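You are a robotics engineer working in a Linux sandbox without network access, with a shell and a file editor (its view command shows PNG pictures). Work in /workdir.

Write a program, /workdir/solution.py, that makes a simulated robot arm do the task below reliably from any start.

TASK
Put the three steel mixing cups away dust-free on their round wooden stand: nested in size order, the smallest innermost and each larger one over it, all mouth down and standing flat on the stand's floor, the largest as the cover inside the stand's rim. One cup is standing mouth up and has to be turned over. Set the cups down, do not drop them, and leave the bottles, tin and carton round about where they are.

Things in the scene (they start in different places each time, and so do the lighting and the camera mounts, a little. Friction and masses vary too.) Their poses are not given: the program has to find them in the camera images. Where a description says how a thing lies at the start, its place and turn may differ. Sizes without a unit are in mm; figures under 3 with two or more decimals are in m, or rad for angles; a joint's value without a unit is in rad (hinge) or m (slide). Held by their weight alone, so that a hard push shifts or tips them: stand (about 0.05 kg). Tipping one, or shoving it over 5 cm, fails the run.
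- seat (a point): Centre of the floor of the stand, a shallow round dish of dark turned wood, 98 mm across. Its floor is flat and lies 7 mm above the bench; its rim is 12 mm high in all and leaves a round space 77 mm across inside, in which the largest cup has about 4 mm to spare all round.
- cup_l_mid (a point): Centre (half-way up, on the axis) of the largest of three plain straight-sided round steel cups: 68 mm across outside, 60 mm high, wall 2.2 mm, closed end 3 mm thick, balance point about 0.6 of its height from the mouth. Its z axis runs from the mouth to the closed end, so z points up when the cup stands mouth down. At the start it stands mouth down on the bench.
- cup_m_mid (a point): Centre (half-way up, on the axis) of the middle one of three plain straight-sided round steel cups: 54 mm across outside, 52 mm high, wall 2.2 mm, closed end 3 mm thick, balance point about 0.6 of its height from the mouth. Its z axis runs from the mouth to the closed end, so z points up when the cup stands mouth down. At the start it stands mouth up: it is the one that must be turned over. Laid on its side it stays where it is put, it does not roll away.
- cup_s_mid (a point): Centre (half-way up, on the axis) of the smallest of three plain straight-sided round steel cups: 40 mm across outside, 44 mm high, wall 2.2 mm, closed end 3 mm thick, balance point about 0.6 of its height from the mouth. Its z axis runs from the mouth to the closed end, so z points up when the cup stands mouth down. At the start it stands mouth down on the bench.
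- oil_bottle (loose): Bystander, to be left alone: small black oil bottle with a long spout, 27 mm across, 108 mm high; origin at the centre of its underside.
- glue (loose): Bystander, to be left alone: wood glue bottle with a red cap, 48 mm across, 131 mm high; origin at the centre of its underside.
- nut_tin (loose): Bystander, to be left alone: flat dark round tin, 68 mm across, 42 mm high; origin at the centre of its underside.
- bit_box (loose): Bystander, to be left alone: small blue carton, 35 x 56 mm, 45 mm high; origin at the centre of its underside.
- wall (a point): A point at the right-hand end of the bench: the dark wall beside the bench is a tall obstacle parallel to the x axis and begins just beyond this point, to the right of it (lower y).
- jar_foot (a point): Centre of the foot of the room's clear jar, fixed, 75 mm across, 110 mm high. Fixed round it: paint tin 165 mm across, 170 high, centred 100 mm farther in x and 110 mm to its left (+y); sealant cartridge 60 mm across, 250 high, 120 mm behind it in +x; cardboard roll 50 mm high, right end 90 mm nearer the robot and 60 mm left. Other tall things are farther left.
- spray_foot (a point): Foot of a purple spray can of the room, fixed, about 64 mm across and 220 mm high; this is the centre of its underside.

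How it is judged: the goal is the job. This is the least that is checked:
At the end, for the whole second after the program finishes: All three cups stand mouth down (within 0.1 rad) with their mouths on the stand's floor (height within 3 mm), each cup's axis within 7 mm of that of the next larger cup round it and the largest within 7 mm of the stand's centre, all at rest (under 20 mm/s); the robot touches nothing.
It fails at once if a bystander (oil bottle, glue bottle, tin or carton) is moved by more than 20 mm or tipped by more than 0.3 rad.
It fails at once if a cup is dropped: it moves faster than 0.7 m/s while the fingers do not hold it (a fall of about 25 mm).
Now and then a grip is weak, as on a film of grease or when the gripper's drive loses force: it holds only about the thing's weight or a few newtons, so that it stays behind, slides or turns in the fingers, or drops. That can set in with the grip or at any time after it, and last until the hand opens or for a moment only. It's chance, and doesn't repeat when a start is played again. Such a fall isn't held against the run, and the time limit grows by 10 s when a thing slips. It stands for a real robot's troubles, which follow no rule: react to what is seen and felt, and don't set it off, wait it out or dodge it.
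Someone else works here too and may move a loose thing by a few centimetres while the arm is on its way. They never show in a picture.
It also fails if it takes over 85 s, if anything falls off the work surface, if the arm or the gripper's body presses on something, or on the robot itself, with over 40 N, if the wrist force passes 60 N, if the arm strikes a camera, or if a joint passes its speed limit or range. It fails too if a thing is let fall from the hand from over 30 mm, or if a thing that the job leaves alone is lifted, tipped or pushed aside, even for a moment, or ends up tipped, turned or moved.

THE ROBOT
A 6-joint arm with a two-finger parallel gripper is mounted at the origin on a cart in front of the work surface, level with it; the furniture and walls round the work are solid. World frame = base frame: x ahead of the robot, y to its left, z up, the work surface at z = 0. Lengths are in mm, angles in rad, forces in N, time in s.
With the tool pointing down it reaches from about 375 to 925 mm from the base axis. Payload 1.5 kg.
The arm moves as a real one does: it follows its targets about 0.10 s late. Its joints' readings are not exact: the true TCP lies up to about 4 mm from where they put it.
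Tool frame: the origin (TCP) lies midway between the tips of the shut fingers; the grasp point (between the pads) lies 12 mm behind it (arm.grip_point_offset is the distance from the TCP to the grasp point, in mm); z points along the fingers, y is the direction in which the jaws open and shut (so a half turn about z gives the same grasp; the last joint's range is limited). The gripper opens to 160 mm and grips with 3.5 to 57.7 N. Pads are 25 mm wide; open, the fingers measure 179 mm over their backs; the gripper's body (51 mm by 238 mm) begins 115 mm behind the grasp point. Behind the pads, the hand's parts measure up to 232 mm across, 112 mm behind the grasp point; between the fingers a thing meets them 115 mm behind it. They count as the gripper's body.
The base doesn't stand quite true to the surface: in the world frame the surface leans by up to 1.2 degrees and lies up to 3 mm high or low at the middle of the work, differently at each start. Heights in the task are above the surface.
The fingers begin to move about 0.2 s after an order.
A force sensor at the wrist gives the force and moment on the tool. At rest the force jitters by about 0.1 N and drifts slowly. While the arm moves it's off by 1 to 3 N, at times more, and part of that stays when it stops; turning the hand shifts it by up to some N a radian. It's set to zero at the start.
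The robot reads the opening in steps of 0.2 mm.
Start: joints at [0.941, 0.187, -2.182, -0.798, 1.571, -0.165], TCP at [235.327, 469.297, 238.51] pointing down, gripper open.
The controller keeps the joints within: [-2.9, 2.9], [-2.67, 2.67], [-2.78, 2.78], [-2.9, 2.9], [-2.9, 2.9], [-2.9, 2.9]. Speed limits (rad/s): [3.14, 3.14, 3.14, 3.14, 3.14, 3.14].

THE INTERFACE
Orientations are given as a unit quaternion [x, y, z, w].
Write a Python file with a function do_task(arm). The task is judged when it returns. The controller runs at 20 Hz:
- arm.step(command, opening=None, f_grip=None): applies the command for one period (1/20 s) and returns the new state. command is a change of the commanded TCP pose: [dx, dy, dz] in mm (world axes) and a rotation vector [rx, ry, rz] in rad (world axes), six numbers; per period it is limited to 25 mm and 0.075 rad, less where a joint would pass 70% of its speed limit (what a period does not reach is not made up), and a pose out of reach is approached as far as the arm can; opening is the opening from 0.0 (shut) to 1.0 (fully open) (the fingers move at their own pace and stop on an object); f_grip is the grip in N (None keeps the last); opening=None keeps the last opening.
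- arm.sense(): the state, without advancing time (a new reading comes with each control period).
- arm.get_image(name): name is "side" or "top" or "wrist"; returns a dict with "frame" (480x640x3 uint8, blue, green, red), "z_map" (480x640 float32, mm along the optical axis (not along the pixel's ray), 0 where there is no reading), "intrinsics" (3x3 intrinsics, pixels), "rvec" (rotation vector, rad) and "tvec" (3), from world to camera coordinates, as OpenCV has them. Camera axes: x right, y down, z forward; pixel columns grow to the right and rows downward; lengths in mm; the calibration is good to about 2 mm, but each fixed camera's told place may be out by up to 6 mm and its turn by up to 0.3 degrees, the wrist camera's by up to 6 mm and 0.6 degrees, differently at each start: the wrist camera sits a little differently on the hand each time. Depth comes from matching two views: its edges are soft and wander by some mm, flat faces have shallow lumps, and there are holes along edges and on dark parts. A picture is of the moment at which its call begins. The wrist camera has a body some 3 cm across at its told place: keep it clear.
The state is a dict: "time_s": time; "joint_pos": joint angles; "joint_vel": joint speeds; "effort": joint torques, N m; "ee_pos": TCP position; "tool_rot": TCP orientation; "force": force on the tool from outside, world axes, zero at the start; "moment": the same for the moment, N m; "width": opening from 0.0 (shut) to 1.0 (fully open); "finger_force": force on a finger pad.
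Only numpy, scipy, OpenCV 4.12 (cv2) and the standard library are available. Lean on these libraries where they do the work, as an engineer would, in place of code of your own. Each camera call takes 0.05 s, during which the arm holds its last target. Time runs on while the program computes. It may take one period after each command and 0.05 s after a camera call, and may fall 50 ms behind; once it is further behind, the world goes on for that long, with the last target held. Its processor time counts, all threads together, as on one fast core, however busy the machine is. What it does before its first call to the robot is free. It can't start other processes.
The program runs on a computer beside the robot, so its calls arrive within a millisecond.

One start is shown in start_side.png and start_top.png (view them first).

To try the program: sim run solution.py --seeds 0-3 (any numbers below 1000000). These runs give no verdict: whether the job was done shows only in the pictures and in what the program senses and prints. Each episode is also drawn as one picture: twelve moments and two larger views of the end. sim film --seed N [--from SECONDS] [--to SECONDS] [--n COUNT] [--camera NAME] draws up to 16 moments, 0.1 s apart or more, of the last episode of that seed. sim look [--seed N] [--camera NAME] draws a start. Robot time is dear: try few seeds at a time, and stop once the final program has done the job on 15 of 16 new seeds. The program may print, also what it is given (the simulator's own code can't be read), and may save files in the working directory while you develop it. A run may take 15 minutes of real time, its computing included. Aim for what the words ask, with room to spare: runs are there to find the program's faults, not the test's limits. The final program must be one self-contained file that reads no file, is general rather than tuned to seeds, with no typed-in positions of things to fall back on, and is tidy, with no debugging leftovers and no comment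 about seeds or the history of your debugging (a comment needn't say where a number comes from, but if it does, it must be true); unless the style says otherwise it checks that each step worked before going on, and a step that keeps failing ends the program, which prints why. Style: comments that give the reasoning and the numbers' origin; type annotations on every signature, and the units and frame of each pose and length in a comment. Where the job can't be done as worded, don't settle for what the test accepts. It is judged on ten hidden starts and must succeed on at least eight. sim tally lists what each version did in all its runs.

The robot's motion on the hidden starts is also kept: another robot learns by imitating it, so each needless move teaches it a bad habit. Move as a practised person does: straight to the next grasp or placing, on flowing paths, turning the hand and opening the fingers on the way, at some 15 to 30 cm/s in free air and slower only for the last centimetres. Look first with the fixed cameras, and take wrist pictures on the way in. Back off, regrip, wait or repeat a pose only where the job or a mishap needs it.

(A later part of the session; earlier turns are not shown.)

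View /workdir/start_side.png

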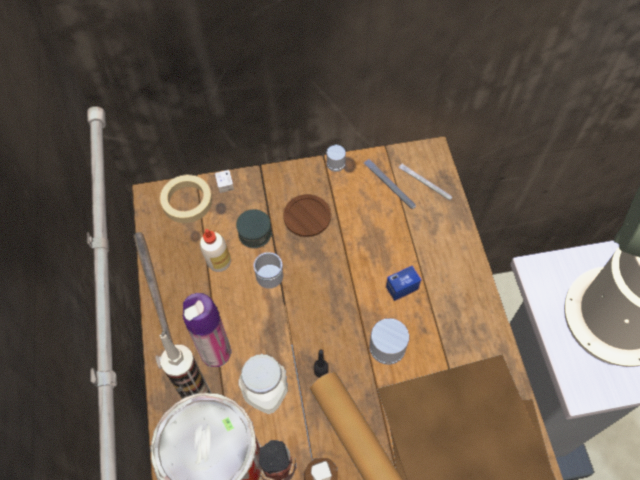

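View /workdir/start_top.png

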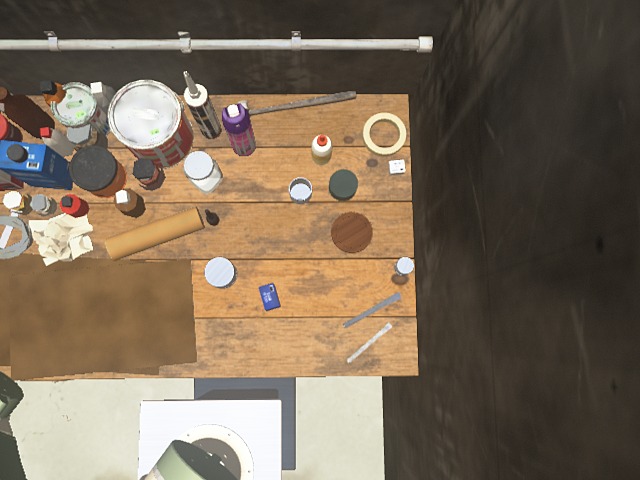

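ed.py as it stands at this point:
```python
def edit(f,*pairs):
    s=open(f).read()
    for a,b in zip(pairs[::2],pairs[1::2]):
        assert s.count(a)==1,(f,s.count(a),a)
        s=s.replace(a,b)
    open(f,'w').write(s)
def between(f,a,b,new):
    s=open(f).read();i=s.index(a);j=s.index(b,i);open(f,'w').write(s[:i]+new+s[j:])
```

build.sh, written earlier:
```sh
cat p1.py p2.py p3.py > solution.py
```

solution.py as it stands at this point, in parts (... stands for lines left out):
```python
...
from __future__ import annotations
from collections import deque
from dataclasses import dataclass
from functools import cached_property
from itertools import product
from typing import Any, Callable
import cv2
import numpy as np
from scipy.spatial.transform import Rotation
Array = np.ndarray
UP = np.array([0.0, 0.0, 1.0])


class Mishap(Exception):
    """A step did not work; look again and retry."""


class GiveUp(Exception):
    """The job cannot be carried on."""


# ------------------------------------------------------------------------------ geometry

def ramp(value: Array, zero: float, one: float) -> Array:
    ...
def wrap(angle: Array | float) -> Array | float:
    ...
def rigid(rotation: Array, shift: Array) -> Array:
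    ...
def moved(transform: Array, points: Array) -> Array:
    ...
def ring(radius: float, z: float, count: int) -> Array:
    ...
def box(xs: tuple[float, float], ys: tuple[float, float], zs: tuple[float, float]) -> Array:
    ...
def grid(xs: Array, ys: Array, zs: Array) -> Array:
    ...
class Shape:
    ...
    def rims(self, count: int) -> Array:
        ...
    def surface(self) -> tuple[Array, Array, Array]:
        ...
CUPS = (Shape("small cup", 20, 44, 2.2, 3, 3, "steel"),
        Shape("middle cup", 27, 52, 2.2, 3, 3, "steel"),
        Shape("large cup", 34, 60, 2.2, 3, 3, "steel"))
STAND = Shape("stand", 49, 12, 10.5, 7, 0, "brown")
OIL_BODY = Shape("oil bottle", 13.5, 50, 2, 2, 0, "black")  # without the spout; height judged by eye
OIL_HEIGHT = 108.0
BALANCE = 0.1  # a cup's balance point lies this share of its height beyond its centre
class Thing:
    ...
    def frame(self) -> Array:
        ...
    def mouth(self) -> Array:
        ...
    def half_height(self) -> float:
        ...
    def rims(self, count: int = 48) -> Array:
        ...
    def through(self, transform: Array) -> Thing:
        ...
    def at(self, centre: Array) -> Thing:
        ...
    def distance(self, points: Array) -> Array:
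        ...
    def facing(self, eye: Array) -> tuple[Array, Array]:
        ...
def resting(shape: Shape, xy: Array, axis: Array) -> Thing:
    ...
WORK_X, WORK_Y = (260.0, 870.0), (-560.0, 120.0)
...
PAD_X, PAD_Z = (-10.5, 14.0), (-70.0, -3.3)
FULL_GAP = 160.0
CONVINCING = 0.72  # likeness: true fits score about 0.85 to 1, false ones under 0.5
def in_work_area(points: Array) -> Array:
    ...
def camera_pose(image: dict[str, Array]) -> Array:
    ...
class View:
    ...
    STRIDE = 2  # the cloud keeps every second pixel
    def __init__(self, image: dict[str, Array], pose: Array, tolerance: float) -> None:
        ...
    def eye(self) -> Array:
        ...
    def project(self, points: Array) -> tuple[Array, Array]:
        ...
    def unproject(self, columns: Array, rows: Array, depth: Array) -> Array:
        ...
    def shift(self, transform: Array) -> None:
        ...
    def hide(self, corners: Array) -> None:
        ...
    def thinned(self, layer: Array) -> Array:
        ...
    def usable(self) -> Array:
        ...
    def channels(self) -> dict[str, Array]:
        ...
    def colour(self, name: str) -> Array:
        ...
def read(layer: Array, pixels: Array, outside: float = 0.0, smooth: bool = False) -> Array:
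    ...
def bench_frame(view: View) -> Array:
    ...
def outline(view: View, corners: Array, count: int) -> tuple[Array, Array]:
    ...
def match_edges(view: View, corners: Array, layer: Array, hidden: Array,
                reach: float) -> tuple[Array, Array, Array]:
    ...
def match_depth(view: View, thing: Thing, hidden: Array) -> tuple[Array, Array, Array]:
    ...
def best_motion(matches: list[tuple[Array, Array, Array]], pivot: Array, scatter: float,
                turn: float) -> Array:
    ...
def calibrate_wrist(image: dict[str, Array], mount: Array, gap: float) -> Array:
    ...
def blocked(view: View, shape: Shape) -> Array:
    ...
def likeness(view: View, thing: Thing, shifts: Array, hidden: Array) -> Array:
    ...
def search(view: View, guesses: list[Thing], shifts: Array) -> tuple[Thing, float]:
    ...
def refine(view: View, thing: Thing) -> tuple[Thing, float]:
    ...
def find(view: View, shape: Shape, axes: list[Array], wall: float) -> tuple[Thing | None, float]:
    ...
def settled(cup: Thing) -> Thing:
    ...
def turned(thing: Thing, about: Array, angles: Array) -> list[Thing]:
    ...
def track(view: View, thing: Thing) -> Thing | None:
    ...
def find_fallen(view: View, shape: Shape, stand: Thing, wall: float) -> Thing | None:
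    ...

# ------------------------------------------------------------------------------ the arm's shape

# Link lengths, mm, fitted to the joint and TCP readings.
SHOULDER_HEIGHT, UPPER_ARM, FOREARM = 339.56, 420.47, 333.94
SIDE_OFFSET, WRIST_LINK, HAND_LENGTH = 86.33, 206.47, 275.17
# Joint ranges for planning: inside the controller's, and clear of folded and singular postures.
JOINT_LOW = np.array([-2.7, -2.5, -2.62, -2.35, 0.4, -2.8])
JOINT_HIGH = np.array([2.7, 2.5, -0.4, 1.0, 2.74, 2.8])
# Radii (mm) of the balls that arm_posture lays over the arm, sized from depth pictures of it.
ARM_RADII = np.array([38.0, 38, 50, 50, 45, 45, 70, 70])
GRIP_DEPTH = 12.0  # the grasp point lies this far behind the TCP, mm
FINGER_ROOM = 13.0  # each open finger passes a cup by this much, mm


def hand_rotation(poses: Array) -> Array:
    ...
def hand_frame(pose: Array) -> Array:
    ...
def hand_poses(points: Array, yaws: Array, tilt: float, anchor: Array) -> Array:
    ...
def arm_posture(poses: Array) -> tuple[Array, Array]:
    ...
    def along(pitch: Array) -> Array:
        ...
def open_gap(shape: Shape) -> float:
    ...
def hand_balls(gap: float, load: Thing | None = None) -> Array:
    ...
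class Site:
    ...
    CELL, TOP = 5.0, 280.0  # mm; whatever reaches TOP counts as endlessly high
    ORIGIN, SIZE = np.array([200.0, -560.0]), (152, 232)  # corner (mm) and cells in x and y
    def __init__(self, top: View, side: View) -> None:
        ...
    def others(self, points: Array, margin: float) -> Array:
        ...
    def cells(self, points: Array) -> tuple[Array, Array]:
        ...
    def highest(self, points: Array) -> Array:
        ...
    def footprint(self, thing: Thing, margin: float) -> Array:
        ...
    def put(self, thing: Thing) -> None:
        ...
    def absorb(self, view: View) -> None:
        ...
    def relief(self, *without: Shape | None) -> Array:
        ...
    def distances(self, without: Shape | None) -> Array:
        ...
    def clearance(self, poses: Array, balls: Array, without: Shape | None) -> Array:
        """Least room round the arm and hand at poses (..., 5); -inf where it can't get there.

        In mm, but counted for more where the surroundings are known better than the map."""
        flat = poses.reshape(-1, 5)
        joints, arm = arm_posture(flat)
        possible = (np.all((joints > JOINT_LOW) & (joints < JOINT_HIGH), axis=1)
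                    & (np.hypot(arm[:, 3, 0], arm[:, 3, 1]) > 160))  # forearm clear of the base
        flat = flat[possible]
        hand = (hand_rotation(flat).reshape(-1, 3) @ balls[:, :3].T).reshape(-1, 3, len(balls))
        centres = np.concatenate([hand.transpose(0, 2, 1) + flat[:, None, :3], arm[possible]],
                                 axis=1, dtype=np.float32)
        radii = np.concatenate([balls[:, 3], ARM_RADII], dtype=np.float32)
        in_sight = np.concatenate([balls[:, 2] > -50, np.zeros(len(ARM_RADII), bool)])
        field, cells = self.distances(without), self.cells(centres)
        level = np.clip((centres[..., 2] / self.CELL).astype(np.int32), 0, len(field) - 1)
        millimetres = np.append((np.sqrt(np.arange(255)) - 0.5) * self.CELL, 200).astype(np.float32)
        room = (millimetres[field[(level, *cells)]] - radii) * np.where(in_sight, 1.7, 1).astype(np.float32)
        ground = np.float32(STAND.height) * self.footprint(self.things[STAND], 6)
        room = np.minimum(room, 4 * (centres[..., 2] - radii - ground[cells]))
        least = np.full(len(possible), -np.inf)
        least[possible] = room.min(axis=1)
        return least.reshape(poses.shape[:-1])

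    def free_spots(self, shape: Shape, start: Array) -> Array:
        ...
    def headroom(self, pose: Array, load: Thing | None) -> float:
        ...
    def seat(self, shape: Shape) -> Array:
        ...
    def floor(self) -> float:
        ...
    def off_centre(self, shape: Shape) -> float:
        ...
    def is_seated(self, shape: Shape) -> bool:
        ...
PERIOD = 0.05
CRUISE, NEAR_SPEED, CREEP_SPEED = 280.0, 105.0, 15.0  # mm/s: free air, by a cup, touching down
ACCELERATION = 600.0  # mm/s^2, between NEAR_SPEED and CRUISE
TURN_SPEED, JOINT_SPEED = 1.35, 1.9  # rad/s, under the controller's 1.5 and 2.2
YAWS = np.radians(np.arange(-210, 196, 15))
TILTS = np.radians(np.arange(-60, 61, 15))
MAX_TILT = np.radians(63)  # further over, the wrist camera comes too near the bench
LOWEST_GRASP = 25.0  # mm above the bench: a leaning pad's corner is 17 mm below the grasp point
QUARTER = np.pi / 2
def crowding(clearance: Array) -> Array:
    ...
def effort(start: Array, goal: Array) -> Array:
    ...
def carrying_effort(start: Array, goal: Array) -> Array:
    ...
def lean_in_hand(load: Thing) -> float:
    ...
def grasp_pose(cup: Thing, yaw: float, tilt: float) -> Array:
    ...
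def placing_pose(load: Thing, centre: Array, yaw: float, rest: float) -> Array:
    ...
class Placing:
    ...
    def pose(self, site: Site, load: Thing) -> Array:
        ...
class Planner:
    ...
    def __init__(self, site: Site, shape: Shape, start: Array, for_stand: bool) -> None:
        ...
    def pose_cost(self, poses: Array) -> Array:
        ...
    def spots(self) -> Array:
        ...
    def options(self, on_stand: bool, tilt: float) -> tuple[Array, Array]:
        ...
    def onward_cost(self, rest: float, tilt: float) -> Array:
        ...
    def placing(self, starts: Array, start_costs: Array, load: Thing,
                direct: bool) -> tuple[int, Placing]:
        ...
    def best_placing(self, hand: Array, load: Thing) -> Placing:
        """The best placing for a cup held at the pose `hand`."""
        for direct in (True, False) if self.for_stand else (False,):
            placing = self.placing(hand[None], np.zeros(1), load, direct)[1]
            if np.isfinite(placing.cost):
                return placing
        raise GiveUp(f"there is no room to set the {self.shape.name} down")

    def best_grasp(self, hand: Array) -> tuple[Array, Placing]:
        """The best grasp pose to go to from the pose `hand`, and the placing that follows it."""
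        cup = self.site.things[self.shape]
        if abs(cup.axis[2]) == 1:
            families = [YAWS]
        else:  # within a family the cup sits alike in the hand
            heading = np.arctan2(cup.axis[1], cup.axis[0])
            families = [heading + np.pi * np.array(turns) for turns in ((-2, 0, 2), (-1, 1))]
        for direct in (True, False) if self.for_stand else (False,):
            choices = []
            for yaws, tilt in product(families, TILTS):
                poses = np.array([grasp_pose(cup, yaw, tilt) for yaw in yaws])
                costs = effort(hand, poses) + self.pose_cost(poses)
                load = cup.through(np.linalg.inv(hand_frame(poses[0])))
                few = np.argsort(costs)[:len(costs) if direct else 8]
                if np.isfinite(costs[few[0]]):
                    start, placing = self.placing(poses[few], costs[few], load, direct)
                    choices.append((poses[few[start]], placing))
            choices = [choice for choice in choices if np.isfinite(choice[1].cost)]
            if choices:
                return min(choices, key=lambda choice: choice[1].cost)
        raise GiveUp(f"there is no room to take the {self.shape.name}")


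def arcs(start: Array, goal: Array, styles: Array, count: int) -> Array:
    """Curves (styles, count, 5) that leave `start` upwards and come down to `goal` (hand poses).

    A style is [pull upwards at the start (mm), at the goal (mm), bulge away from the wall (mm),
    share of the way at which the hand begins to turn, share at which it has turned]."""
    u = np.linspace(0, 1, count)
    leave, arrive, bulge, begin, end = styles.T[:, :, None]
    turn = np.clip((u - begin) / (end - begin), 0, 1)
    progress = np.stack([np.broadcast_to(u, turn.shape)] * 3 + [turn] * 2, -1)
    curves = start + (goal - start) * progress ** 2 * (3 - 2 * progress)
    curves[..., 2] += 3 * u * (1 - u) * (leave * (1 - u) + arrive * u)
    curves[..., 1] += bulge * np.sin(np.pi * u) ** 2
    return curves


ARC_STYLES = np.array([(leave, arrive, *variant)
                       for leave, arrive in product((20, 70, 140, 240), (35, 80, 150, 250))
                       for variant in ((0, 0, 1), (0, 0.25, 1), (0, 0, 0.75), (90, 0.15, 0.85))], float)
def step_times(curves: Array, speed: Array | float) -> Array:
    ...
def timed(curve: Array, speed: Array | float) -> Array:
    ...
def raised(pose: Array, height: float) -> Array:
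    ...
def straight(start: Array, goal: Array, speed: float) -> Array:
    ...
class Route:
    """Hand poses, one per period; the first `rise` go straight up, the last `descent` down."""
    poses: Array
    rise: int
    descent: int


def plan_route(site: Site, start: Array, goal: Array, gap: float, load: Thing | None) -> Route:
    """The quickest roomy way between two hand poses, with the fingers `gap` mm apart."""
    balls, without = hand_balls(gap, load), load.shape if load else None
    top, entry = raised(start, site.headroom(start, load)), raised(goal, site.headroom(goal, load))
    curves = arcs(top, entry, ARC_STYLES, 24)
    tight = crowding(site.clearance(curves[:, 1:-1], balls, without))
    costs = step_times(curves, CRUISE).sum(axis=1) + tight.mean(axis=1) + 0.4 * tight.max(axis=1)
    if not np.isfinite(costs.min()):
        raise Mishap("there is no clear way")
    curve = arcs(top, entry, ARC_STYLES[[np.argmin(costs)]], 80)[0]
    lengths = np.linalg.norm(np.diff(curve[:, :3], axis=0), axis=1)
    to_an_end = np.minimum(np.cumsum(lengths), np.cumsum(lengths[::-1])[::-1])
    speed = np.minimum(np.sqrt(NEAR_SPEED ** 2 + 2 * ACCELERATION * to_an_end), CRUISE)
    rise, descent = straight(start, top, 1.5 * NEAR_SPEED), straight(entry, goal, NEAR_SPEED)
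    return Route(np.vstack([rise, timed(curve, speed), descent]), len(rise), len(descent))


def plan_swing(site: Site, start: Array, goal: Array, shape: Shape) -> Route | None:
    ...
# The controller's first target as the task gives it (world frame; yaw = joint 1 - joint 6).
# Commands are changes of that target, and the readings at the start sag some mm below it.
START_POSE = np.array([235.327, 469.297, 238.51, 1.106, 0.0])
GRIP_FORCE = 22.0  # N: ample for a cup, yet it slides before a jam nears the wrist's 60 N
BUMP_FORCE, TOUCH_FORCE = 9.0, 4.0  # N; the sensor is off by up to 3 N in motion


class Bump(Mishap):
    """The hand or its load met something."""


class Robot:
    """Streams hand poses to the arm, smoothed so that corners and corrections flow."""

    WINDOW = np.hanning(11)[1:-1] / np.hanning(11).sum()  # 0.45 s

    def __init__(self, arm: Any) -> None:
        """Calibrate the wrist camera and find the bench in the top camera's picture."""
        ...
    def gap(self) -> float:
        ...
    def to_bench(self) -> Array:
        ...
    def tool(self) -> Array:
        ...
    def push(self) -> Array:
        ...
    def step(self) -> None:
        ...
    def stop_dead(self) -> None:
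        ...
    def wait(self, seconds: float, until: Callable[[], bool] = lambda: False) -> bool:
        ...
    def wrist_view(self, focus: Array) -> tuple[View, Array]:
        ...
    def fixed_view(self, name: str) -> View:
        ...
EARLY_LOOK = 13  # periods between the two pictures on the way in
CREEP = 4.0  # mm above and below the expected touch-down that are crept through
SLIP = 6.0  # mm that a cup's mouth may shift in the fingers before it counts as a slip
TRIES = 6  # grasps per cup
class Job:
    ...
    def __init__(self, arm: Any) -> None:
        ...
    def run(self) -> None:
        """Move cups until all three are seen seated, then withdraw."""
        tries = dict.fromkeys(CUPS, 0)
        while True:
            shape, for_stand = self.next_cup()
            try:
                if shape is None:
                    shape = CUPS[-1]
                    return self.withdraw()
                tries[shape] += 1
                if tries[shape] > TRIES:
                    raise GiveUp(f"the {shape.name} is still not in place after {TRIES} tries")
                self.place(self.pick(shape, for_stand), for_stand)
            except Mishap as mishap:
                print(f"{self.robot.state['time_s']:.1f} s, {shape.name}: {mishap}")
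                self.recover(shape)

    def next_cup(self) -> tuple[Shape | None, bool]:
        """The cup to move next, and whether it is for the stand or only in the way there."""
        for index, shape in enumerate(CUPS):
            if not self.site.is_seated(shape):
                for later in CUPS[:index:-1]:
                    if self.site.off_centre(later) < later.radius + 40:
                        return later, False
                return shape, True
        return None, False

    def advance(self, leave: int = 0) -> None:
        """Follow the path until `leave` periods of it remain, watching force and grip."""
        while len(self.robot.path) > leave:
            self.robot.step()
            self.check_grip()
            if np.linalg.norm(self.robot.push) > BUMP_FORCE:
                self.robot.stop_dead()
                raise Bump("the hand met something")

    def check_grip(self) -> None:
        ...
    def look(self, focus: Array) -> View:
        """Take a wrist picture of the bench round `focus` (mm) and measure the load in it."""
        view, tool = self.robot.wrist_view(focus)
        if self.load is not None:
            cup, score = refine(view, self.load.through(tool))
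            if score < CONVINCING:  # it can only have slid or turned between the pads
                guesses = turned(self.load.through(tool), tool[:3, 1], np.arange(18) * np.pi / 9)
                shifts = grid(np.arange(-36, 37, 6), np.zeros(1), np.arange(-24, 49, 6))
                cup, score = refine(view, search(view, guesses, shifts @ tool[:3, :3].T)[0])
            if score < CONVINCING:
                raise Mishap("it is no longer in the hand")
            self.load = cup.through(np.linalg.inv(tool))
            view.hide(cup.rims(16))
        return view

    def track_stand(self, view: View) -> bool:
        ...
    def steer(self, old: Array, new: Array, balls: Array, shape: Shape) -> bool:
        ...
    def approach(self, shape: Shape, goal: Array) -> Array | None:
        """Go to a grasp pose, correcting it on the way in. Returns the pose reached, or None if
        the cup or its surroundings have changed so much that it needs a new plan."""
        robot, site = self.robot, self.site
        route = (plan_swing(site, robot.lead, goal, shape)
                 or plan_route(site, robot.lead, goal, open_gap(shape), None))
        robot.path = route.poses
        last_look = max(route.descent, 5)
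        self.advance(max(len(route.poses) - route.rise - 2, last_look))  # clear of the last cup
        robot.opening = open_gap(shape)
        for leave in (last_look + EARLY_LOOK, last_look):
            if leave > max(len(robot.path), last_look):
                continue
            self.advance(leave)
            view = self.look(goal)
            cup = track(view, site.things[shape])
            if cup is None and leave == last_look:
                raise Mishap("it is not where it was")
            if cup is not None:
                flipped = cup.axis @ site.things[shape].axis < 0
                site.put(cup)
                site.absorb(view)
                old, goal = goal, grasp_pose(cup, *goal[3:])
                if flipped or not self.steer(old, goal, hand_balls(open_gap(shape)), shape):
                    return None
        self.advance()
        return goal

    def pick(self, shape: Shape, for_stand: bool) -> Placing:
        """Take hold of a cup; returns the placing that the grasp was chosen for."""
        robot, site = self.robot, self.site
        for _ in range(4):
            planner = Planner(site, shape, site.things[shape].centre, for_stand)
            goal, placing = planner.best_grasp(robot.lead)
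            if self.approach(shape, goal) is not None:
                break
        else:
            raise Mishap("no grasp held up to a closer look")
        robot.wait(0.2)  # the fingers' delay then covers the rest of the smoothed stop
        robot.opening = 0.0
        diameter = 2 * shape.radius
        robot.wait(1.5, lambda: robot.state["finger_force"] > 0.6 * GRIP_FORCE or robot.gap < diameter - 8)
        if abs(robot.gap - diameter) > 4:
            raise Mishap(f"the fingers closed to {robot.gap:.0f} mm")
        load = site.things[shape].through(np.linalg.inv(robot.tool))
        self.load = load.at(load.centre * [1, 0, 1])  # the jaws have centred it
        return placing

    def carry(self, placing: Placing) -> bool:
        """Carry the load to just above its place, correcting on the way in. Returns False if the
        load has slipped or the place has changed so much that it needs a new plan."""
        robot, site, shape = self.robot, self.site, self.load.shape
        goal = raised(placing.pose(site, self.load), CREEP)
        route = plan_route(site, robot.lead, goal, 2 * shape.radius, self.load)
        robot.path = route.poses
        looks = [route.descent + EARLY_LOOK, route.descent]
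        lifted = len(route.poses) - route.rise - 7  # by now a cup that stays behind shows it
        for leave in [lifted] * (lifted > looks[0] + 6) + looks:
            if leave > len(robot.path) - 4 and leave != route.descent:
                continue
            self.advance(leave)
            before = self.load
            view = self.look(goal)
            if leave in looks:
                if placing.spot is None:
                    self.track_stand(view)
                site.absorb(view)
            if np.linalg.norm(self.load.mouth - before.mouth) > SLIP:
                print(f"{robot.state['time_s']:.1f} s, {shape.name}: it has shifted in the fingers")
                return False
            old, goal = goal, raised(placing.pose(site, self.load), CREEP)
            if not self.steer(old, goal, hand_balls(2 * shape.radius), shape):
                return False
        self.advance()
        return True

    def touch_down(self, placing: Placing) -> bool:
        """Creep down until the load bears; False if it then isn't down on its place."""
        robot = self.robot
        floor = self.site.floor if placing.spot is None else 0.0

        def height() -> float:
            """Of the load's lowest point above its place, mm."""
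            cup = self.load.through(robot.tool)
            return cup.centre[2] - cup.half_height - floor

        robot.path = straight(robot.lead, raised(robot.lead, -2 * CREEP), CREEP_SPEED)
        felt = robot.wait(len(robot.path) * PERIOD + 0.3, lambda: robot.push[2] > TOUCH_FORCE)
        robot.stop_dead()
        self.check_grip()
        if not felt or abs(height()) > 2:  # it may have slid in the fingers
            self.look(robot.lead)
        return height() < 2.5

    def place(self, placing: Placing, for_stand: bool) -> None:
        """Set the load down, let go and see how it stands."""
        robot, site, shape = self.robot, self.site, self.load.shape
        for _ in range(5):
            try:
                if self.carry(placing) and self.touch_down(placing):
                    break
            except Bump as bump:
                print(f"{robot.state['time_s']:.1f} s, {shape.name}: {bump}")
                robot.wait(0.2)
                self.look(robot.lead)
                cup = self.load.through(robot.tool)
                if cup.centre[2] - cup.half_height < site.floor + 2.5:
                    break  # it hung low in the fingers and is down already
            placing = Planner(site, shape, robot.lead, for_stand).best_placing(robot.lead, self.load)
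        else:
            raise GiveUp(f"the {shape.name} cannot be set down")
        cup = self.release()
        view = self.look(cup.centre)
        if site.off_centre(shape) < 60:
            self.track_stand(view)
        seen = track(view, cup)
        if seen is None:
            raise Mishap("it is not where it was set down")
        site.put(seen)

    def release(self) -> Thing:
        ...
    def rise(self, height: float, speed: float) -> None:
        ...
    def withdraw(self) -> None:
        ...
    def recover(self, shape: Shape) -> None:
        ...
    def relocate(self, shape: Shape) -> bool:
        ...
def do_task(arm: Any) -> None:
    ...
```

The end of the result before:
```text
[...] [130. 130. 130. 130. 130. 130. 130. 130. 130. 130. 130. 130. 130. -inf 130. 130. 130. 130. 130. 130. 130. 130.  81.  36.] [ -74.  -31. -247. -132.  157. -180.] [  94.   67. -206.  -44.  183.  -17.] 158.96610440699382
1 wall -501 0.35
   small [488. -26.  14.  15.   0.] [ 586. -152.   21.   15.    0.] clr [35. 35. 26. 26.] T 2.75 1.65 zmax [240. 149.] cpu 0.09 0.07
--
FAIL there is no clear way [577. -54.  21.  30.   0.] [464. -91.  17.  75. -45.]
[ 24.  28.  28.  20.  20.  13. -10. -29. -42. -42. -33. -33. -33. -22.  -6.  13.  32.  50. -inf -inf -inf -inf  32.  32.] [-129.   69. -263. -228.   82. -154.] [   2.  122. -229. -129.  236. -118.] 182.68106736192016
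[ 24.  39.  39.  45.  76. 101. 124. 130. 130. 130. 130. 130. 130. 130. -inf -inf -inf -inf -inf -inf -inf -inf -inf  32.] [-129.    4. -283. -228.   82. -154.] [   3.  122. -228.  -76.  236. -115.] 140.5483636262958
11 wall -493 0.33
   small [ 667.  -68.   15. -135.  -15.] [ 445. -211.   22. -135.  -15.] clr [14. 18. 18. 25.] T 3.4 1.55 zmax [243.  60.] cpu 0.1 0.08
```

```bash
cd /workdir; python3 - <<'E'
from ed import *
edit('p2.py','[-2.7, -2.5, -2.62, -2.35, 0.4, -2.8]','[-2.7, -2.5, -2.72, -2.5, 0.35, -2.85]','[2.7, 2.5, -0.4, 1.0, 2.74, 2.8]','[2.7, 2.5, -0.3, 1.0, 2.79, 2.85]',
'''        possible = (np.all((joints > JOINT_LOW) & (joints < JOINT_HIGH), axis=1)
                    & (np.hypot(arm[:, 3, 0], arm[:, 3, 1]) > 160))  # forearm clear of the base
''','''        # A joint's last 0.15 rad count as a tight spot, and so does the forearm by the base.
        least = np.minimum(170 * np.minimum(joints - JOINT_LOW, JOINT_HIGH - joints).min(axis=1),
                           np.hypot(arm[:, 3, 0], arm[:, 3, 1]) - 150)
        possible = least > 0
''','''        least = np.full(len(possible), -np.inf)
        least[possible] = room.min(axis=1)
''','''        least[possible] = np.minimum(least[possible], room.min(axis=1))
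''',"; -inf where it can't get there.","; negative where it can't be.",
'''    A style is [pull upwards at the start (mm), at the goal (mm), bulge away from the wall (mm),
    share of the way at which the hand begins to turn, share at which it has turned]."""''','''    A style is [pull upwards at the start, pull upwards at the goal, bulge away from the base,
    bulge away from the wall (all mm), shares of the way at which the hand's turn begins, ends]."""''',
'leave, arrive, bulge, begin, end = ','leave, arrive, bulge_x, bulge_y, begin, end = ',
'''    curves[..., 1] += bulge * np.sin(np.pi * u) ** 2
''','''    curves[..., :2] += np.stack([bulge_x, bulge_y], -1) * np.sin(np.pi * u)[:, None] ** 2
''','''for variant in ((0, 0, 1), (0, 0.25, 1), (0, 0, 0.75), (90, 0.15, 0.85))], float)''','''for variant in ((0, 0, 0, 1), (0, 0, 0.25, 1), (0, 0, 0, 0.75), (60, 0, 0, 1),
                                       (110, 0, 0.25, 1), (0, 90, 0.15, 0.85))], float)''',
'raise Mishap("there is no clear way")','raise Blocked("there is no clear way")')
edit('p1.py','''class GiveUp(''','''class Blocked(Mishap):
    """The hand or its load met something, or would have."""


class GiveUp(''')
between('p3.py','class Bump(','class Robot','')
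edit('p3.py','raise Bump(','raise Blocked(','''            except Bump as bump:
                print(f"{robot.state['time_s']:.1f} s, {shape.name}: {bump}")''','''            except Blocked as mishap:
                self.note(shape, mishap)''','''                print(f"{self.robot.state['time_s']:.1f} s, {shape.name}: {mishap}")''','''                self.note(shape, mishap)''',
'''                print(f"{robot.state['time_s']:.1f} s, {shape.name}: it has shifted in the fingers")''','''                self.note(shape, "it has shifted in the fingers")''',
'''    def next_cup(''','''    def note(self, shape: Shape, what: Mishap | str) -> None:
        """Report something that did not go to plan."""
        print(f"{self.robot.state['time_s']:.1f} s, {shape.name}: {what}")

    def next_cup(''','''            if score < CONVINCING:
                raise Mishap("it is no longer in the hand")
            self.load = cup.through(np.linalg.inv(tool))
            view.hide(cup.rims(16))
''','''            if score > CONVINCING:  # a cup that is gone shows in the opening, see check_grip
                self.load = cup.through(np.linalg.inv(tool))
            view.hide(self.load.through(tool).rims(16))
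''')
E
cat > devtail.py <<'E'

import pickle as _p, time as _t, traceback as _tb
_real=do_task
class _Rec:
    def __init__(s,a): s.a=a;s.L=[];s.I=[];s.job=None
    def sense(s): return s.a.sense()
    def step(s,c,o=None,f=None):
        r=s.a.step(c,o,f);s.L.append((r,np.array(c),o));return r
    def get_image(s,n):
        r=s.a.get_image(n);s.I.append((n,s.L[-1][0] if s.L else s.a.sense(),r));return r
def do_task(arm):
    np.set_printoptions(precision=2,suppress=True,linewidth=200)
    rec=_Rec(arm);G=globals();ev=[]
    now=lambda:rec.L[-1][0]['time_s'] if rec.L else 0
    def say(*a): ev.append(f'{now():.2f} '+' '.join(str(x) for x in a))
    def spy(o,n,f):
        g=G[n] if o is None else getattr(o,n)
        def w(*a,**k):
            t=_t.process_time();r=g(*a,**k);x=f(r,*a)
            if x is not None: say(n,x,f'[{1000*(_t.process_time()-t):.0f}ms]')
            return r
        G.__setitem__(n,w) if o is None else setattr(o,n,w)
    fits=[]
    def rf(r,v,t):
        fits.append((len(rec.I)-1,v.pose.copy(),r[0].rims(),r[1]))
        return f'{t.shape.name} {r[0].centre} {r[0].axis} {r[1]:.2f}'
    spy(None,'refine',rf)
    spy(Job,'look',lambda r,j,f:f'lvl {j.robot.level:.1f} tcp {j.robot.tool[:3,3]} '+(f'load {j.load.centre} {j.load.axis} {np.degrees(lean_in_hand(j.load)):.1f}' if j.load else ''))
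    spy(Job,'steer',lambda r,j,o,n,*a:f'{r} {n-o}')
    spy(Job,'pick',lambda r,j,*a:f'gap {j.robot.gap:.1f} ff {j.robot.state["finger_force"]:.1f} load {j.load.centre} {np.degrees(lean_in_hand(j.load)):.1f} trk {j.robot.tool[:3,3]-j.robot.lead[:3]}')
    spy(Job,'touch_down',lambda r,j,p:f'{r} cup {j.load.through(j.robot.tool).centre} want {j.load.through(hand_frame(p.pose(j.site,j.load))).centre} push {j.robot.push}')
    spy(Job,'place',lambda r,j,*a:'off '+str([round(j.site.off_centre(c),1) for c in CUPS]))
    spy(Job,'note',lambda r,j,s,w:f'*** {s.name} {w}')
    spy(Planner,'best_grasp',lambda r,*a:f'{r[0]} {r[1].spot} {r[1].yaw:.2f} {r[1].cost:.1f}')
    spy(None,'plan_route',lambda r,*a:f'{len(r.poses)} {r.rise} {r.descent} to {r.poses[-1]}')
    if 'SABOTAGE' in G: G['SABOTAGE'](rec,say)
    try: _real(rec)
    except Exception: print(_tb.format_exc())
    key=abs(int(rec.I[1][2]['tvec'].sum()*1000));print('key',key)
    open(f'/workdir/data/r{key}.txt','w').write('\n'.join(ev)+'\n')
    _p.dump((rec.L,rec.I,fits),open(f'/workdir/data/r{key}.pkl','wb'))
E
echo 'cat solution.py devtail.py > dev.py' >> build.sh; sh build.sh;OMP_NUM_THREADS=1 python3 t6.py | grep -A4 -e FAIL -e '^0 wall'; sim run dev.py --seeds 0; cat $(ls -t data/r*.txt | head -1)
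```

```text
0 wall -499 0.43
   small [ 485. -233.   15.   60.   15.] [ 686. -160.   22.   60.   15.] clr [24. 45. 25. 25.] T 3.5 1.4 zmax [241.  60.] cpu 0.17 0.12
   middl [ 563. -443.   15.  105.  -30.] [ 428. -250.   21.   45.   60.] clr [18. 18. 19. 28.] T 2.3 2.35 zmax [94. 90.] cpu 0.34 0.11
   middl [ 418. -261.   19.   45.  -45.] [ 690. -157.   30.   45.   45.] clr [31. 31. 28. 28.] T 1.4 2.1 zmax [21. 99.] cpu 0.15 0.0
   large [ 490. -131.   24.   15.   15.] [ 687. -162.   31.   15.   15.] clr [24. 34. 25. 25.] T 1.85 1.85 zmax [102. 115.] cpu 0.16 0.12
seed 0: ran (10.84 s, 0.54 s of it while the program computed)
  peaks (forces smoothed over 0.04 s; joint_speed as a share of its limit): {'wrist_N': 11.41, 'joint_speed': 0.39}
  printed:
    7.4 s, middle cup: the hand met something
    8.9 s, middle cup: it is not where it was
    Stopped: there is no room to take the middle cup.
    key 1603278
seed 0 drawn, picture: /workdir/pics/film_18_0.png
1 run
0.00 best_grasp [ 484.25 -235.03   14.81    1.05    0.26] None 1.05 4.8 [152ms]
0.00 plan_route 71 0 10 to [ 484.25 -235.03   14.81    1.05    0.26] [108ms]
2.91 look lvl -1.2 tcp [459.07 -26.62 165.07]  [36ms]
2.91 refine small cup [ 482.69 -237.72   22.  ] [0. 0. 1.] 0.00 [16ms]
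2.91 refine small cup [ 482.69 -237.72   22.  ] [0. 0. 1.] 0.00 [16ms]
3.61 look lvl -0.9 tcp [ 481.15 -194.    101.81]  [34ms]
3.61 refine small cup [ 486.08 -233.51   21.86] [-0.    0.02  1.  ] 1.00 [12ms]
3.61 steer True [ 3.39  4.2  -0.14  0.    0.  ] [84ms]
4.76 pick gap 39.6 ff 22.0 load [-1.12 -0.   -7.42] -15.0 trk [ 0.25 -0.27  0.32] [689ms]
4.76 plan_route 27 3 4 to [ 685.88 -158.84   26.13    1.05    0.26] [20ms]
5.26 refine small cup [ 493.24 -230.49   42.17] [-0.  0.  1.] 0.99 [28ms]
5.26 look lvl -0.3 tcp [ 495.43 -227.6    34.93] load [-1.6  -0.45 -7.93] [ 0.26 -0.01 -0.97] -15.1 [60ms]
5.26 refine stand [ 690.54 -157.56    6.48] [ 0. -0. -1.] 1.00 [16ms]
5.26 steer True [6.86 4.18 0.12 0.   0.  ] [88ms]
5.96 refine small cup [ 643.4  -173.34   66.19] [-0.01  0.    1.  ] 1.00 [24ms]
5.96 look lvl -0.5 tcp [ 645.56 -170.47   59.09] load [-1.6  -0.44 -7.79] [ 0.26 -0.01 -0.97] -14.9 [55ms]
5.96 refine stand [ 689.44 -158.51    5.85] [ 0. -0. -1.] 1.00 [8ms]
5.96 steer True [-1.13 -1.   -0.5   0.   -0.  ] [76ms]
6.86 touch_down True cup [ 689.94 -158.53   28.83] want [ 689.44 -158.51   28.85] push [-3.22  0.88  5.57] [33ms]
7.21 look lvl -0.8 tcp [ 692.17 -155.72   21.22]  [31ms]
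7.21 refine stand [ 689.43 -158.74    6.11] [ 0. -0. -1.] 0.99 [12ms]
7.21 refine small cup [ 690.44 -158.66   29.19] [-0.  0.  1.] 1.00 [8ms]
7.21 place off [1.0, 305.3, 204.8] [547ms]
7.21 best_grasp [ 565.66 -442.97   14.61    1.83   -0.52] [ 420.  -257.3] 0.79 11.7 [284ms]
7.21 plan_route 46 7 12 to [ 565.66 -442.97   14.61    1.83   -0.52] [96ms]
7.37 note *** middle cup the hand met something [0ms]
7.87 look lvl -0.8 tcp [ 691.84 -155.61   20.93]  [32ms]
7.87 refine stand [ 689.43 -158.74    6.06] [ 0. -0. -1.] 0.97 [12ms]
7.87 refine middle cup [ 564.1  -437.18   26.  ] [ 0.  0. -1.] 0.00 [12ms]
7.87 refine middle cup [ 564.1  -437.18   26.  ] [ 0.  0. -1.] 0.00 [12ms]
7.87 refine middle cup [ 685.26 -166.58   24.08] [ 0.   -0.09  1.  ] 0.86 [12ms]
7.87 best_grasp [ 685.25 -163.93   17.67    1.57    0.26] None 1.83 3.5 [100ms]
7.87 plan_route 29 7 11 to [ 685.25 -163.93   17.67    1.57    0.26] [80ms]
8.87 look lvl -1.2 tcp [ 688.87 -159.93   93.02]  [31ms]
8.87 refine middle cup [ 683.97 -150.73   26.99] [ 0.01 -0.17  0.98] 0.57 [12ms]
8.87 refine middle cup [ 683.12 -151.53   25.86] [ 0.03 -0.19  0.98] 0.58 [12ms]
8.87 note *** middle cup it is not where it was [0ms]
9.42 look lvl -1.3 tcp [ 684.26 -164.42   72.21]  [31ms]
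9.42 refine stand [ 689.62 -158.73    6.21] [ 0. -0. -1.] 1.00 [12ms]
9.42 refine middle cup [ 696.09 -150.81   26.22] [ 0.06 -0.19  0.98] 0.63 [12ms]
9.42 refine middle cup [ 693.28 -164.15   24.94] [ 0.07 -0.    1.  ] 0.58 [12ms]
9.42 refine middle cup [ 496.14 -130.33   25.18] [-0.03  0.08  1.  ] 0.80 [12ms]
```

```bash
cd /workdir; cat > lg.py <<'E'
import pickle,sys,numpy as np
np.set_printoptions(precision=2,suppress=True,linewidth=200)
L,I,F=pickle.load(open(f'data/r{sys.argv[1]}.pkl','rb'))
for s,c,o in L:
    if float(sys.argv[2])<=s['time_s']<=float(sys.argv[3]): print(f"{s['time_s']:.2f}",s['ee_pos'],c[:3],s['force'],f"o {o*160:.0f} w {s['width']*160:.1f} ff {s['finger_force']:.1f}")
E
python3 lg.py 1603278 3.4 7.8
cat > t7.py <<'E'
from solution import *
import pickle,cProfile,pstats
cv2.setNumThreads(1)
d=pickle.load(open(f'data/g0.pkl','rb'))
v=View(d['top'],camera_pose(d['top']),12);v.shift(bench_frame(v));v2=View(d['side'],camera_pose(d['side']),12);v2.shift(bench_frame(v2));S=Site(v,v2)
def f():
  for i in range(10):
    S.cached=None;S.distances(None)
    w=View(d['wrist'],camera_pose(d['wrist']),4);w.colour('steel');S.absorb(w)
cProfile.run('f()','pr');pstats.Stats('pr').sort_stats('tottime').print_stats(14)
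E
OMP_NUM_THREADS=1 python3 t7.py
```

```text
3.41 [ 477.01 -146.26  130.62] [  1.14 -12.59  -5.69] [-1.28 -0.57  1.06] o 66 w 65.9 ff 0.0
3.46 [ 478.26 -159.    125.08] [  1.02 -12.3   -5.98] [0.23 0.21 0.55] o 66 w 65.9 ff 0.0
3.51 [ 479.4  -171.63  119.32] [  0.91 -11.78  -6.28] [ 1.07  0.53 -1.03] o 66 w 65.9 ff 0.0
3.56 [ 480.43 -183.92  113.31] [  0.78 -10.93  -6.53] [ 1.08 -2.24 -0.59] o 66 w 65.9 ff 0.0
3.61 [ 481.32 -195.67  106.99] [ 0.66 -9.69 -6.7 ] [-0.12  0.47 -2.11] o 66 w 65.9 ff 0.0
3.71 [ 481.16 -214.1    94.64] [ 0.59 -7.99 -6.73] [-0.89 -4.94 -2.12] o 66 w 65.9 ff 0.0
3.76 [ 482.36 -216.71   91.7 ] [ 0.63 -5.89 -6.58] [-0.18  2.3   1.76] o 66 w 65.9 ff 0.0
3.81 [ 484.17 -222.42   87.41] [ 0.71 -3.73 -6.27] [1.92 0.35 1.03] o 66 w 65.9 ff 0.0
3.86 [ 483.99 -228.93   81.01] [ 0.78 -1.85 -5.88] [-0.53 -1.86 -0.06] o 66 w 65.9 ff 0.0
3.91 [ 484.97 -232.02   74.64] [ 0.76 -0.49 -5.49] [ 1.16 -0.63 -0.55] o 66 w 65.9 ff 0.0
3.96 [ 485.53 -233.65   68.45] [ 0.64  0.25 -5.16] [-0.37  0.05 -0.44] o 66 w 65.9 ff 0.0
4.01 [ 485.99 -234.03   62.64] [ 0.45  0.45 -4.95] [-0.21  0.32 -0.22] o 66 w 65.9 ff 0.0
4.06 [ 486.51 -233.63   57.39] [ 0.23  0.34 -4.85] [ 0.39 -0.02  1.1 ] o 66 w 65.9 ff 0.0
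4.11 [ 486.69 -233.64   52.39] [ 0.06  0.15 -4.84] [ 0.47 -0.46  0.51] o 66 w 65.9 ff 0.0
4.16 [ 486.96 -233.35   47.59] [-0.01  0.07 -4.84] [ 0.23 -1.77 -0.29] o 66 w 65.9 ff 0.0
4.21 [ 487.19 -233.12   42.85] [-0.01  0.07 -4.75] [ 0.84 -0.12  0.75] o 66 w 65.9 ff 0.0
4.26 [ 487.32 -233.07   38.08] [-0.01  0.07 -4.42] [ 0.29 -0.95  1.1 ] o 66 w 65.9 ff 0.0
4.31 [ 487.37 -232.73   33.3 ] [-0.01  0.06 -3.78] [ 0.18  0.13 -0.33] o 66 w 65.9 ff 0.0
4.36 [ 487.25 -232.25   28.73] [-0.    0.04 -2.91] [-0.24 -0.05 -0.93] o 66 w 65.9 ff 0.0
4.41 [ 487.05 -231.81   24.79] [-0.    0.03 -1.94] [-0.79  0.88 -0.2 ] o 0 w 65.9 ff 0.0
4.46 [ 486.95 -231.43   21.85] [-0.    0.02 -1.06] [ 0.51  0.51 -1.05] o 0 w 65.9 ff 0.0
4.51 [ 487.01 -231.22   20.05] [-0.    0.01 -0.43] [ 0.19  0.08 -0.64] o 0 w 65.9 ff 0.0
4.56 [ 487.22 -231.21   19.3 ] [-0.    0.   -0.09] [ 0.2   0.51 -0.41] o 0 w 65.9 ff 0.0
4.61 [ 487.54 -231.32   19.29] [0. 0. 0.] [-0.02  0.21  0.16] o 0 w 61.7 ff 0.0
4.66 [ 487.87 -231.47   19.6 ] [0. 0. 0.] [ 0.05 -0.23  0.41] o 0 w 53.3 ff 0.0
4.71 [ 488.02 -231.5    19.67] [0. 0. 0.] [-0.07 -0.12  0.46] o 0 w 43.9 ff 0.0
4.76 [ 487.92 -231.43   19.6 ] [0. 0. 0.] [-0.16 -0.03  0.14] o 0 w 39.6 ff 22.0
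4.81 [ 487.93 -231.43   19.6 ] [ 0.  -0.   0.1] [-0.29 -0.12  0.15] o 0 w 39.6 ff 22.0
4.86 [ 487.93 -231.43   19.61] [ 0.   -0.01  0.48] [-0.28  0.03  0.04] o 0 w 39.6 ff 22.0
4.91 [ 487.88 -231.44   19.63] [ 0.   -0.02  1.2 ] [ 0.34 -0.04 -0.97] o 0 w 39.6 ff 22.0
4.96 [ 487.69 -231.31   20.  ] [ 0.06 -0.01  2.18] [-0.1   0.26 -1.13] o 0 w 39.6 ff 22.0
5.01 [ 487.66 -231.31   21.22] [0.34 0.07 3.19] [ 0.43 -0.31 -1.51] o 0 w 39.6 ff 22.0
5.06 [ 487.7  -231.29   23.51] [1.   0.3  3.99] [-0.28 -0.66 -2.01] o 0 w 39.6 ff 22.0
5.11 [ 488.07 -231.1    26.85] [2.1  0.69 4.37] [-1.4  -0.37 -2.28] o 0 w 39.6 ff 22.0
5.16 [ 489.08 -230.5    31.04] [3.62 1.24 4.3 ] [-2.01 -1.14 -2.59] o 0 w 39.6 ff 22.0
5.21 [ 491.23 -229.44   35.49] [5.4  1.9  3.92] [-1.07 -1.31 -1.63] o 0 w 39.6 ff 22.0
5.26 [ 495.49 -228.25   40.13] [7.24 2.57 3.45] [-0.94 -1.25 -0.41] o 0 w 39.6 ff 22.0
5.36 [ 508.32 -224.94   48.45] [9.04 3.27 3.09] [2.1  1.41 2.03] o 0 w 39.6 ff 22.0
5.41 [ 511.49 -224.02   49.22] [10.73  3.97  2.83] [-3.04 -0.94 -1.39] o 0 w 39.6 ff 22.0
5.46 [ 517.25 -220.29   49.44] [12.14  4.59  2.62] [-3.9  -1.43 -1.83] o 0 w 39.6 ff 22.0
5.51 [ 527.85 -215.34   51.88] [13.17  5.05  2.42] [-2.31 -0.86 -0.67] o 0 w 39.6 ff 22.0
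5.56 [ 541.03 -211.4    55.44] [13.71  5.28  2.16] [-0.19 -0.16  1.6 ] o 0 w 39.6 ff 22.0
5.61 [ 554.85 -206.84   58.41] [13.79  5.28  1.86] [-0.15  0.19  0.28] o 0 w 39.6 ff 22.0
5.66 [ 568.76 -201.25   60.63] [13.53  5.11  1.51] [0.42 0.82 0.25] o 0 w 39.6 ff 22.0
5.71 [ 582.46 -195.67   62.33] [13.14  4.87  1.14] [ 0.79 -1.82  0.9 ] o 0 w 39.6 ff 22.0
5.76 [ 595.84 -190.37   63.61] [12.76  4.65  0.74] [ 0.43 -1.53  0.2 ] o 0 w 39.6 ff 22.0
5.81 [ 608.86 -185.29   64.52] [12.46  4.52  0.3 ] [ 1.16 -0.6   0.46] o 0 w 39.6 ff 22.0
5.86 [ 621.49 -180.49   65.02] [12.08  4.39 -0.18] [ 0.05 -0.98 -0.52] o 0 w 39.6 ff 22.0
5.91 [ 633.77 -175.91   65.09] [11.4   4.15 -0.77] [ 0.96 -0.94  0.1 ] o 0 w 39.6 ff 22.0
5.96 [ 645.67 -171.49   64.72] [10.34  3.78 -1.47] [1.62 0.51 0.38] o 0 w 39.6 ff 22.0
6.06 [ 664.67 -163.47   62.96] [ 8.84  3.24 -2.28] [ 3.62  2.09 -0.24] o 0 w 39.6 ff 22.0
6.11 [ 668.6  -162.23   61.31] [ 6.96  2.54 -3.09] [-1.91  0.27 -0.04] o 0 w 39.6 ff 22.0
6.16 [ 674.76 -160.86   59.01] [ 4.94  1.78 -3.78] [-1.1  -1.25  0.19] o 0 w 39.6 ff 22.0
6.21 [ 681.4  -157.87   56.24] [ 3.06  1.07 -4.26] [-0.36 -0.06  0.26] o 0 w 39.6 ff 22.0
6.26 [ 686.64 -155.66   52.67] [ 1.56  0.52 -4.43] [0.28 0.14 0.62] o 0 w 39.6 ff 22.0
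6.31 [ 689.11 -154.9    47.85] [ 0.57  0.17 -4.21] [-0.13 -0.42 -0.54] o 0 w 39.6 ff 22.0
6.36 [ 689.87 -154.74   42.66] [ 0.09  0.01 -3.66] [ 0.41 -0.05 -0.93] o 0 w 39.6 ff 22.0
6.41 [ 689.76 -154.79   37.94] [-0.05 -0.01 -2.92] [-0.06  0.18 -1.32] o 0 w 39.6 ff 22.0
6.46 [ 689.47 -155.04   34.1 ] [-0.02  0.01 -2.15] [-0.29 -0.3  -1.8 ] o 0 w 39.6 ff 22.0
6.51 [ 689.49 -155.08   31.42] [-0.    0.02 -1.5 ] [-1.49 -0.46 -1.59] o 0 w 39.6 ff 22.0
6.56 [ 689.92 -155.03   29.87] [-0.    0.02 -1.04] [-0.98 -0.55 -1.34] o 0 w 39.6 ff 22.0
6.61 [ 690.49 -155.33   29.13] [-0.    0.01 -0.79] [-0.22  0.17 -1.02] o 0 w 39.6 ff 22.0
6.66 [ 691.04 -155.78   28.83] [-0.    0.01 -0.73] [ 0.46  0.01 -0.68] o 0 w 39.6 ff 22.0
6.71 [ 691.52 -155.94   28.63] [-0.    0.01 -0.73] [ 0.29  0.14 -0.32] o 0 w 39.6 ff 22.0
6.76 [ 691.83 -155.93   28.26] [-0.    0.01 -0.73] [-0.03  0.2  -0.32] o 0 w 39.6 ff 22.0
6.81 [ 691.89 -156.03   27.65] [-0.    0.01 -0.71] [ 0.04 -0.17 -0.65] o 0 w 39.6 ff 22.0
6.86 [ 692.16 -156.12   27.51] [-0.    0.01 -0.66] [-3.44  0.9   4.55] o 0 w 39.6 ff 22.0
6.91 [ 692.71 -156.21   27.46] [ 0.   -0.02  1.38] [-7.25  1.16 11.81] o 66 w 39.6 ff 22.0
6.96 [ 692.73 -156.22   27.47] [0. 0. 0.] [-6.34  1.26  9.66] o 66 w 39.6 ff 22.0
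7.01 [ 692.72 -156.22   27.49] [0. 0. 0.] [-5.2   0.99  8.29] o 66 w 39.6 ff 22.0
7.06 [ 692.71 -156.22   27.49] [0. 0. 0.] [-4.76  0.92  7.5 ] o 66 w 39.6 ff 22.0
7.11 [ 692.62 -156.31   27.07] [0. 0. 0.] [0.48 0.41 0.57] o 66 w 43.9 ff 0.0
7.16 [ 691.86 -156.11   26.48] [0. 0. 0.] [-0.68  0.74  0.15] o 66 w 52.2 ff 0.0
7.21 [ 692.22 -156.16   26.75] [0. 0. 0.] [0.04 0.15 0.36] o 66 w 60.5 ff 0.0
7.37 [ 691.85 -156.03   26.45] [ 0.   -0.    0.13] [-0.22  0.21 -0.19] o 66 w 65.7 ff 0.0
7.42 [ 692.04 -156.05   26.64] [-0.    0.   -0.13] [-0.13  0.16  0.26] o 80 w 65.9 ff 0.0
7.47 [ 692.02 -156.07   26.65] [0. 0. 0.] [-0.05  0.05  0.23] o 80 w 65.9 ff 0.0
7.52 [ 691.89 -156.04   26.49] [0. 0. 0.] [0.07 0.02 0.01] o 80 w 65.9 ff 0.0
7.57 [ 691.86 -156.01   26.47] [0. 0. 0.] [ 0.08  0.14 -0.  ] o 80 w 65.9 ff 0.0
7.62 [ 691.96 -156.02   26.58] [0. 0. 0.] [0.19 0.11 0.19] o 80 w 70.4 ff 0.0
7.67 [ 691.92 -156.03   26.54] [0. 0. 0.] [ 0.03  0.15 -0.14] o 80 w 76.5 ff 0.0
7.72 [ 691.85 -156.02   26.46] [0. 0. 0.] [0.22 0.25 0.01] o 80 w 78.8 ff 0.0
7.77 [ 691.89 -156.03   26.5 ] [0. 0. 0.] [0.09 0.19 0.09] o 80 w 79.7 ff 0.0
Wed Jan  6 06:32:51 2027    pr

         10194 function calls in 0.988 seconds

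   Ordered by: internal time
   List reduced from 149 to 14 due to restriction <14>

   ncalls  tottime  percall  cumtime  percall filename:lineno(function)
      150    0.506    0.003    0.506    0.003 {add}
      560    0.126    0.000    0.126    0.000 {distanceTransform}
       10    0.052    0.005    0.052    0.005 {split}
       10    0.041    0.004    0.041    0.004 {method 'at' of 'numpy.ufunc' objects}
       10    0.038    0.004    0.738    0.074 /workdir/solution.py:704(distances)
      150    0.036    0.000    0.036    0.000 {min}
       10    0.023    0.002    0.123    0.012 /workdir/solution.py:686(absorb)
       10    0.023    0.002    0.076    0.008 /workdir/solution.py:666(highest)
       10    0.020    0.002    0.022    0.002 /workdir/solution.py:652(others)
       10    0.013    0.001    0.090    0.009 /workdir/solution.py:271(channels)
      130    0.013    0.000    0.013    0.000 {method 'astype' of 'numpy.ndarray' objects}
       60    0.009    0.000    0.009    0.000 {method 'reduce' of 'numpy.ufunc' objects}
      560    0.006    0.000    0.006    0.000 {convertScaleAbs}
        1    0.006    0.006    0.987    0.987 /workdir/t7.py:6(f)
```

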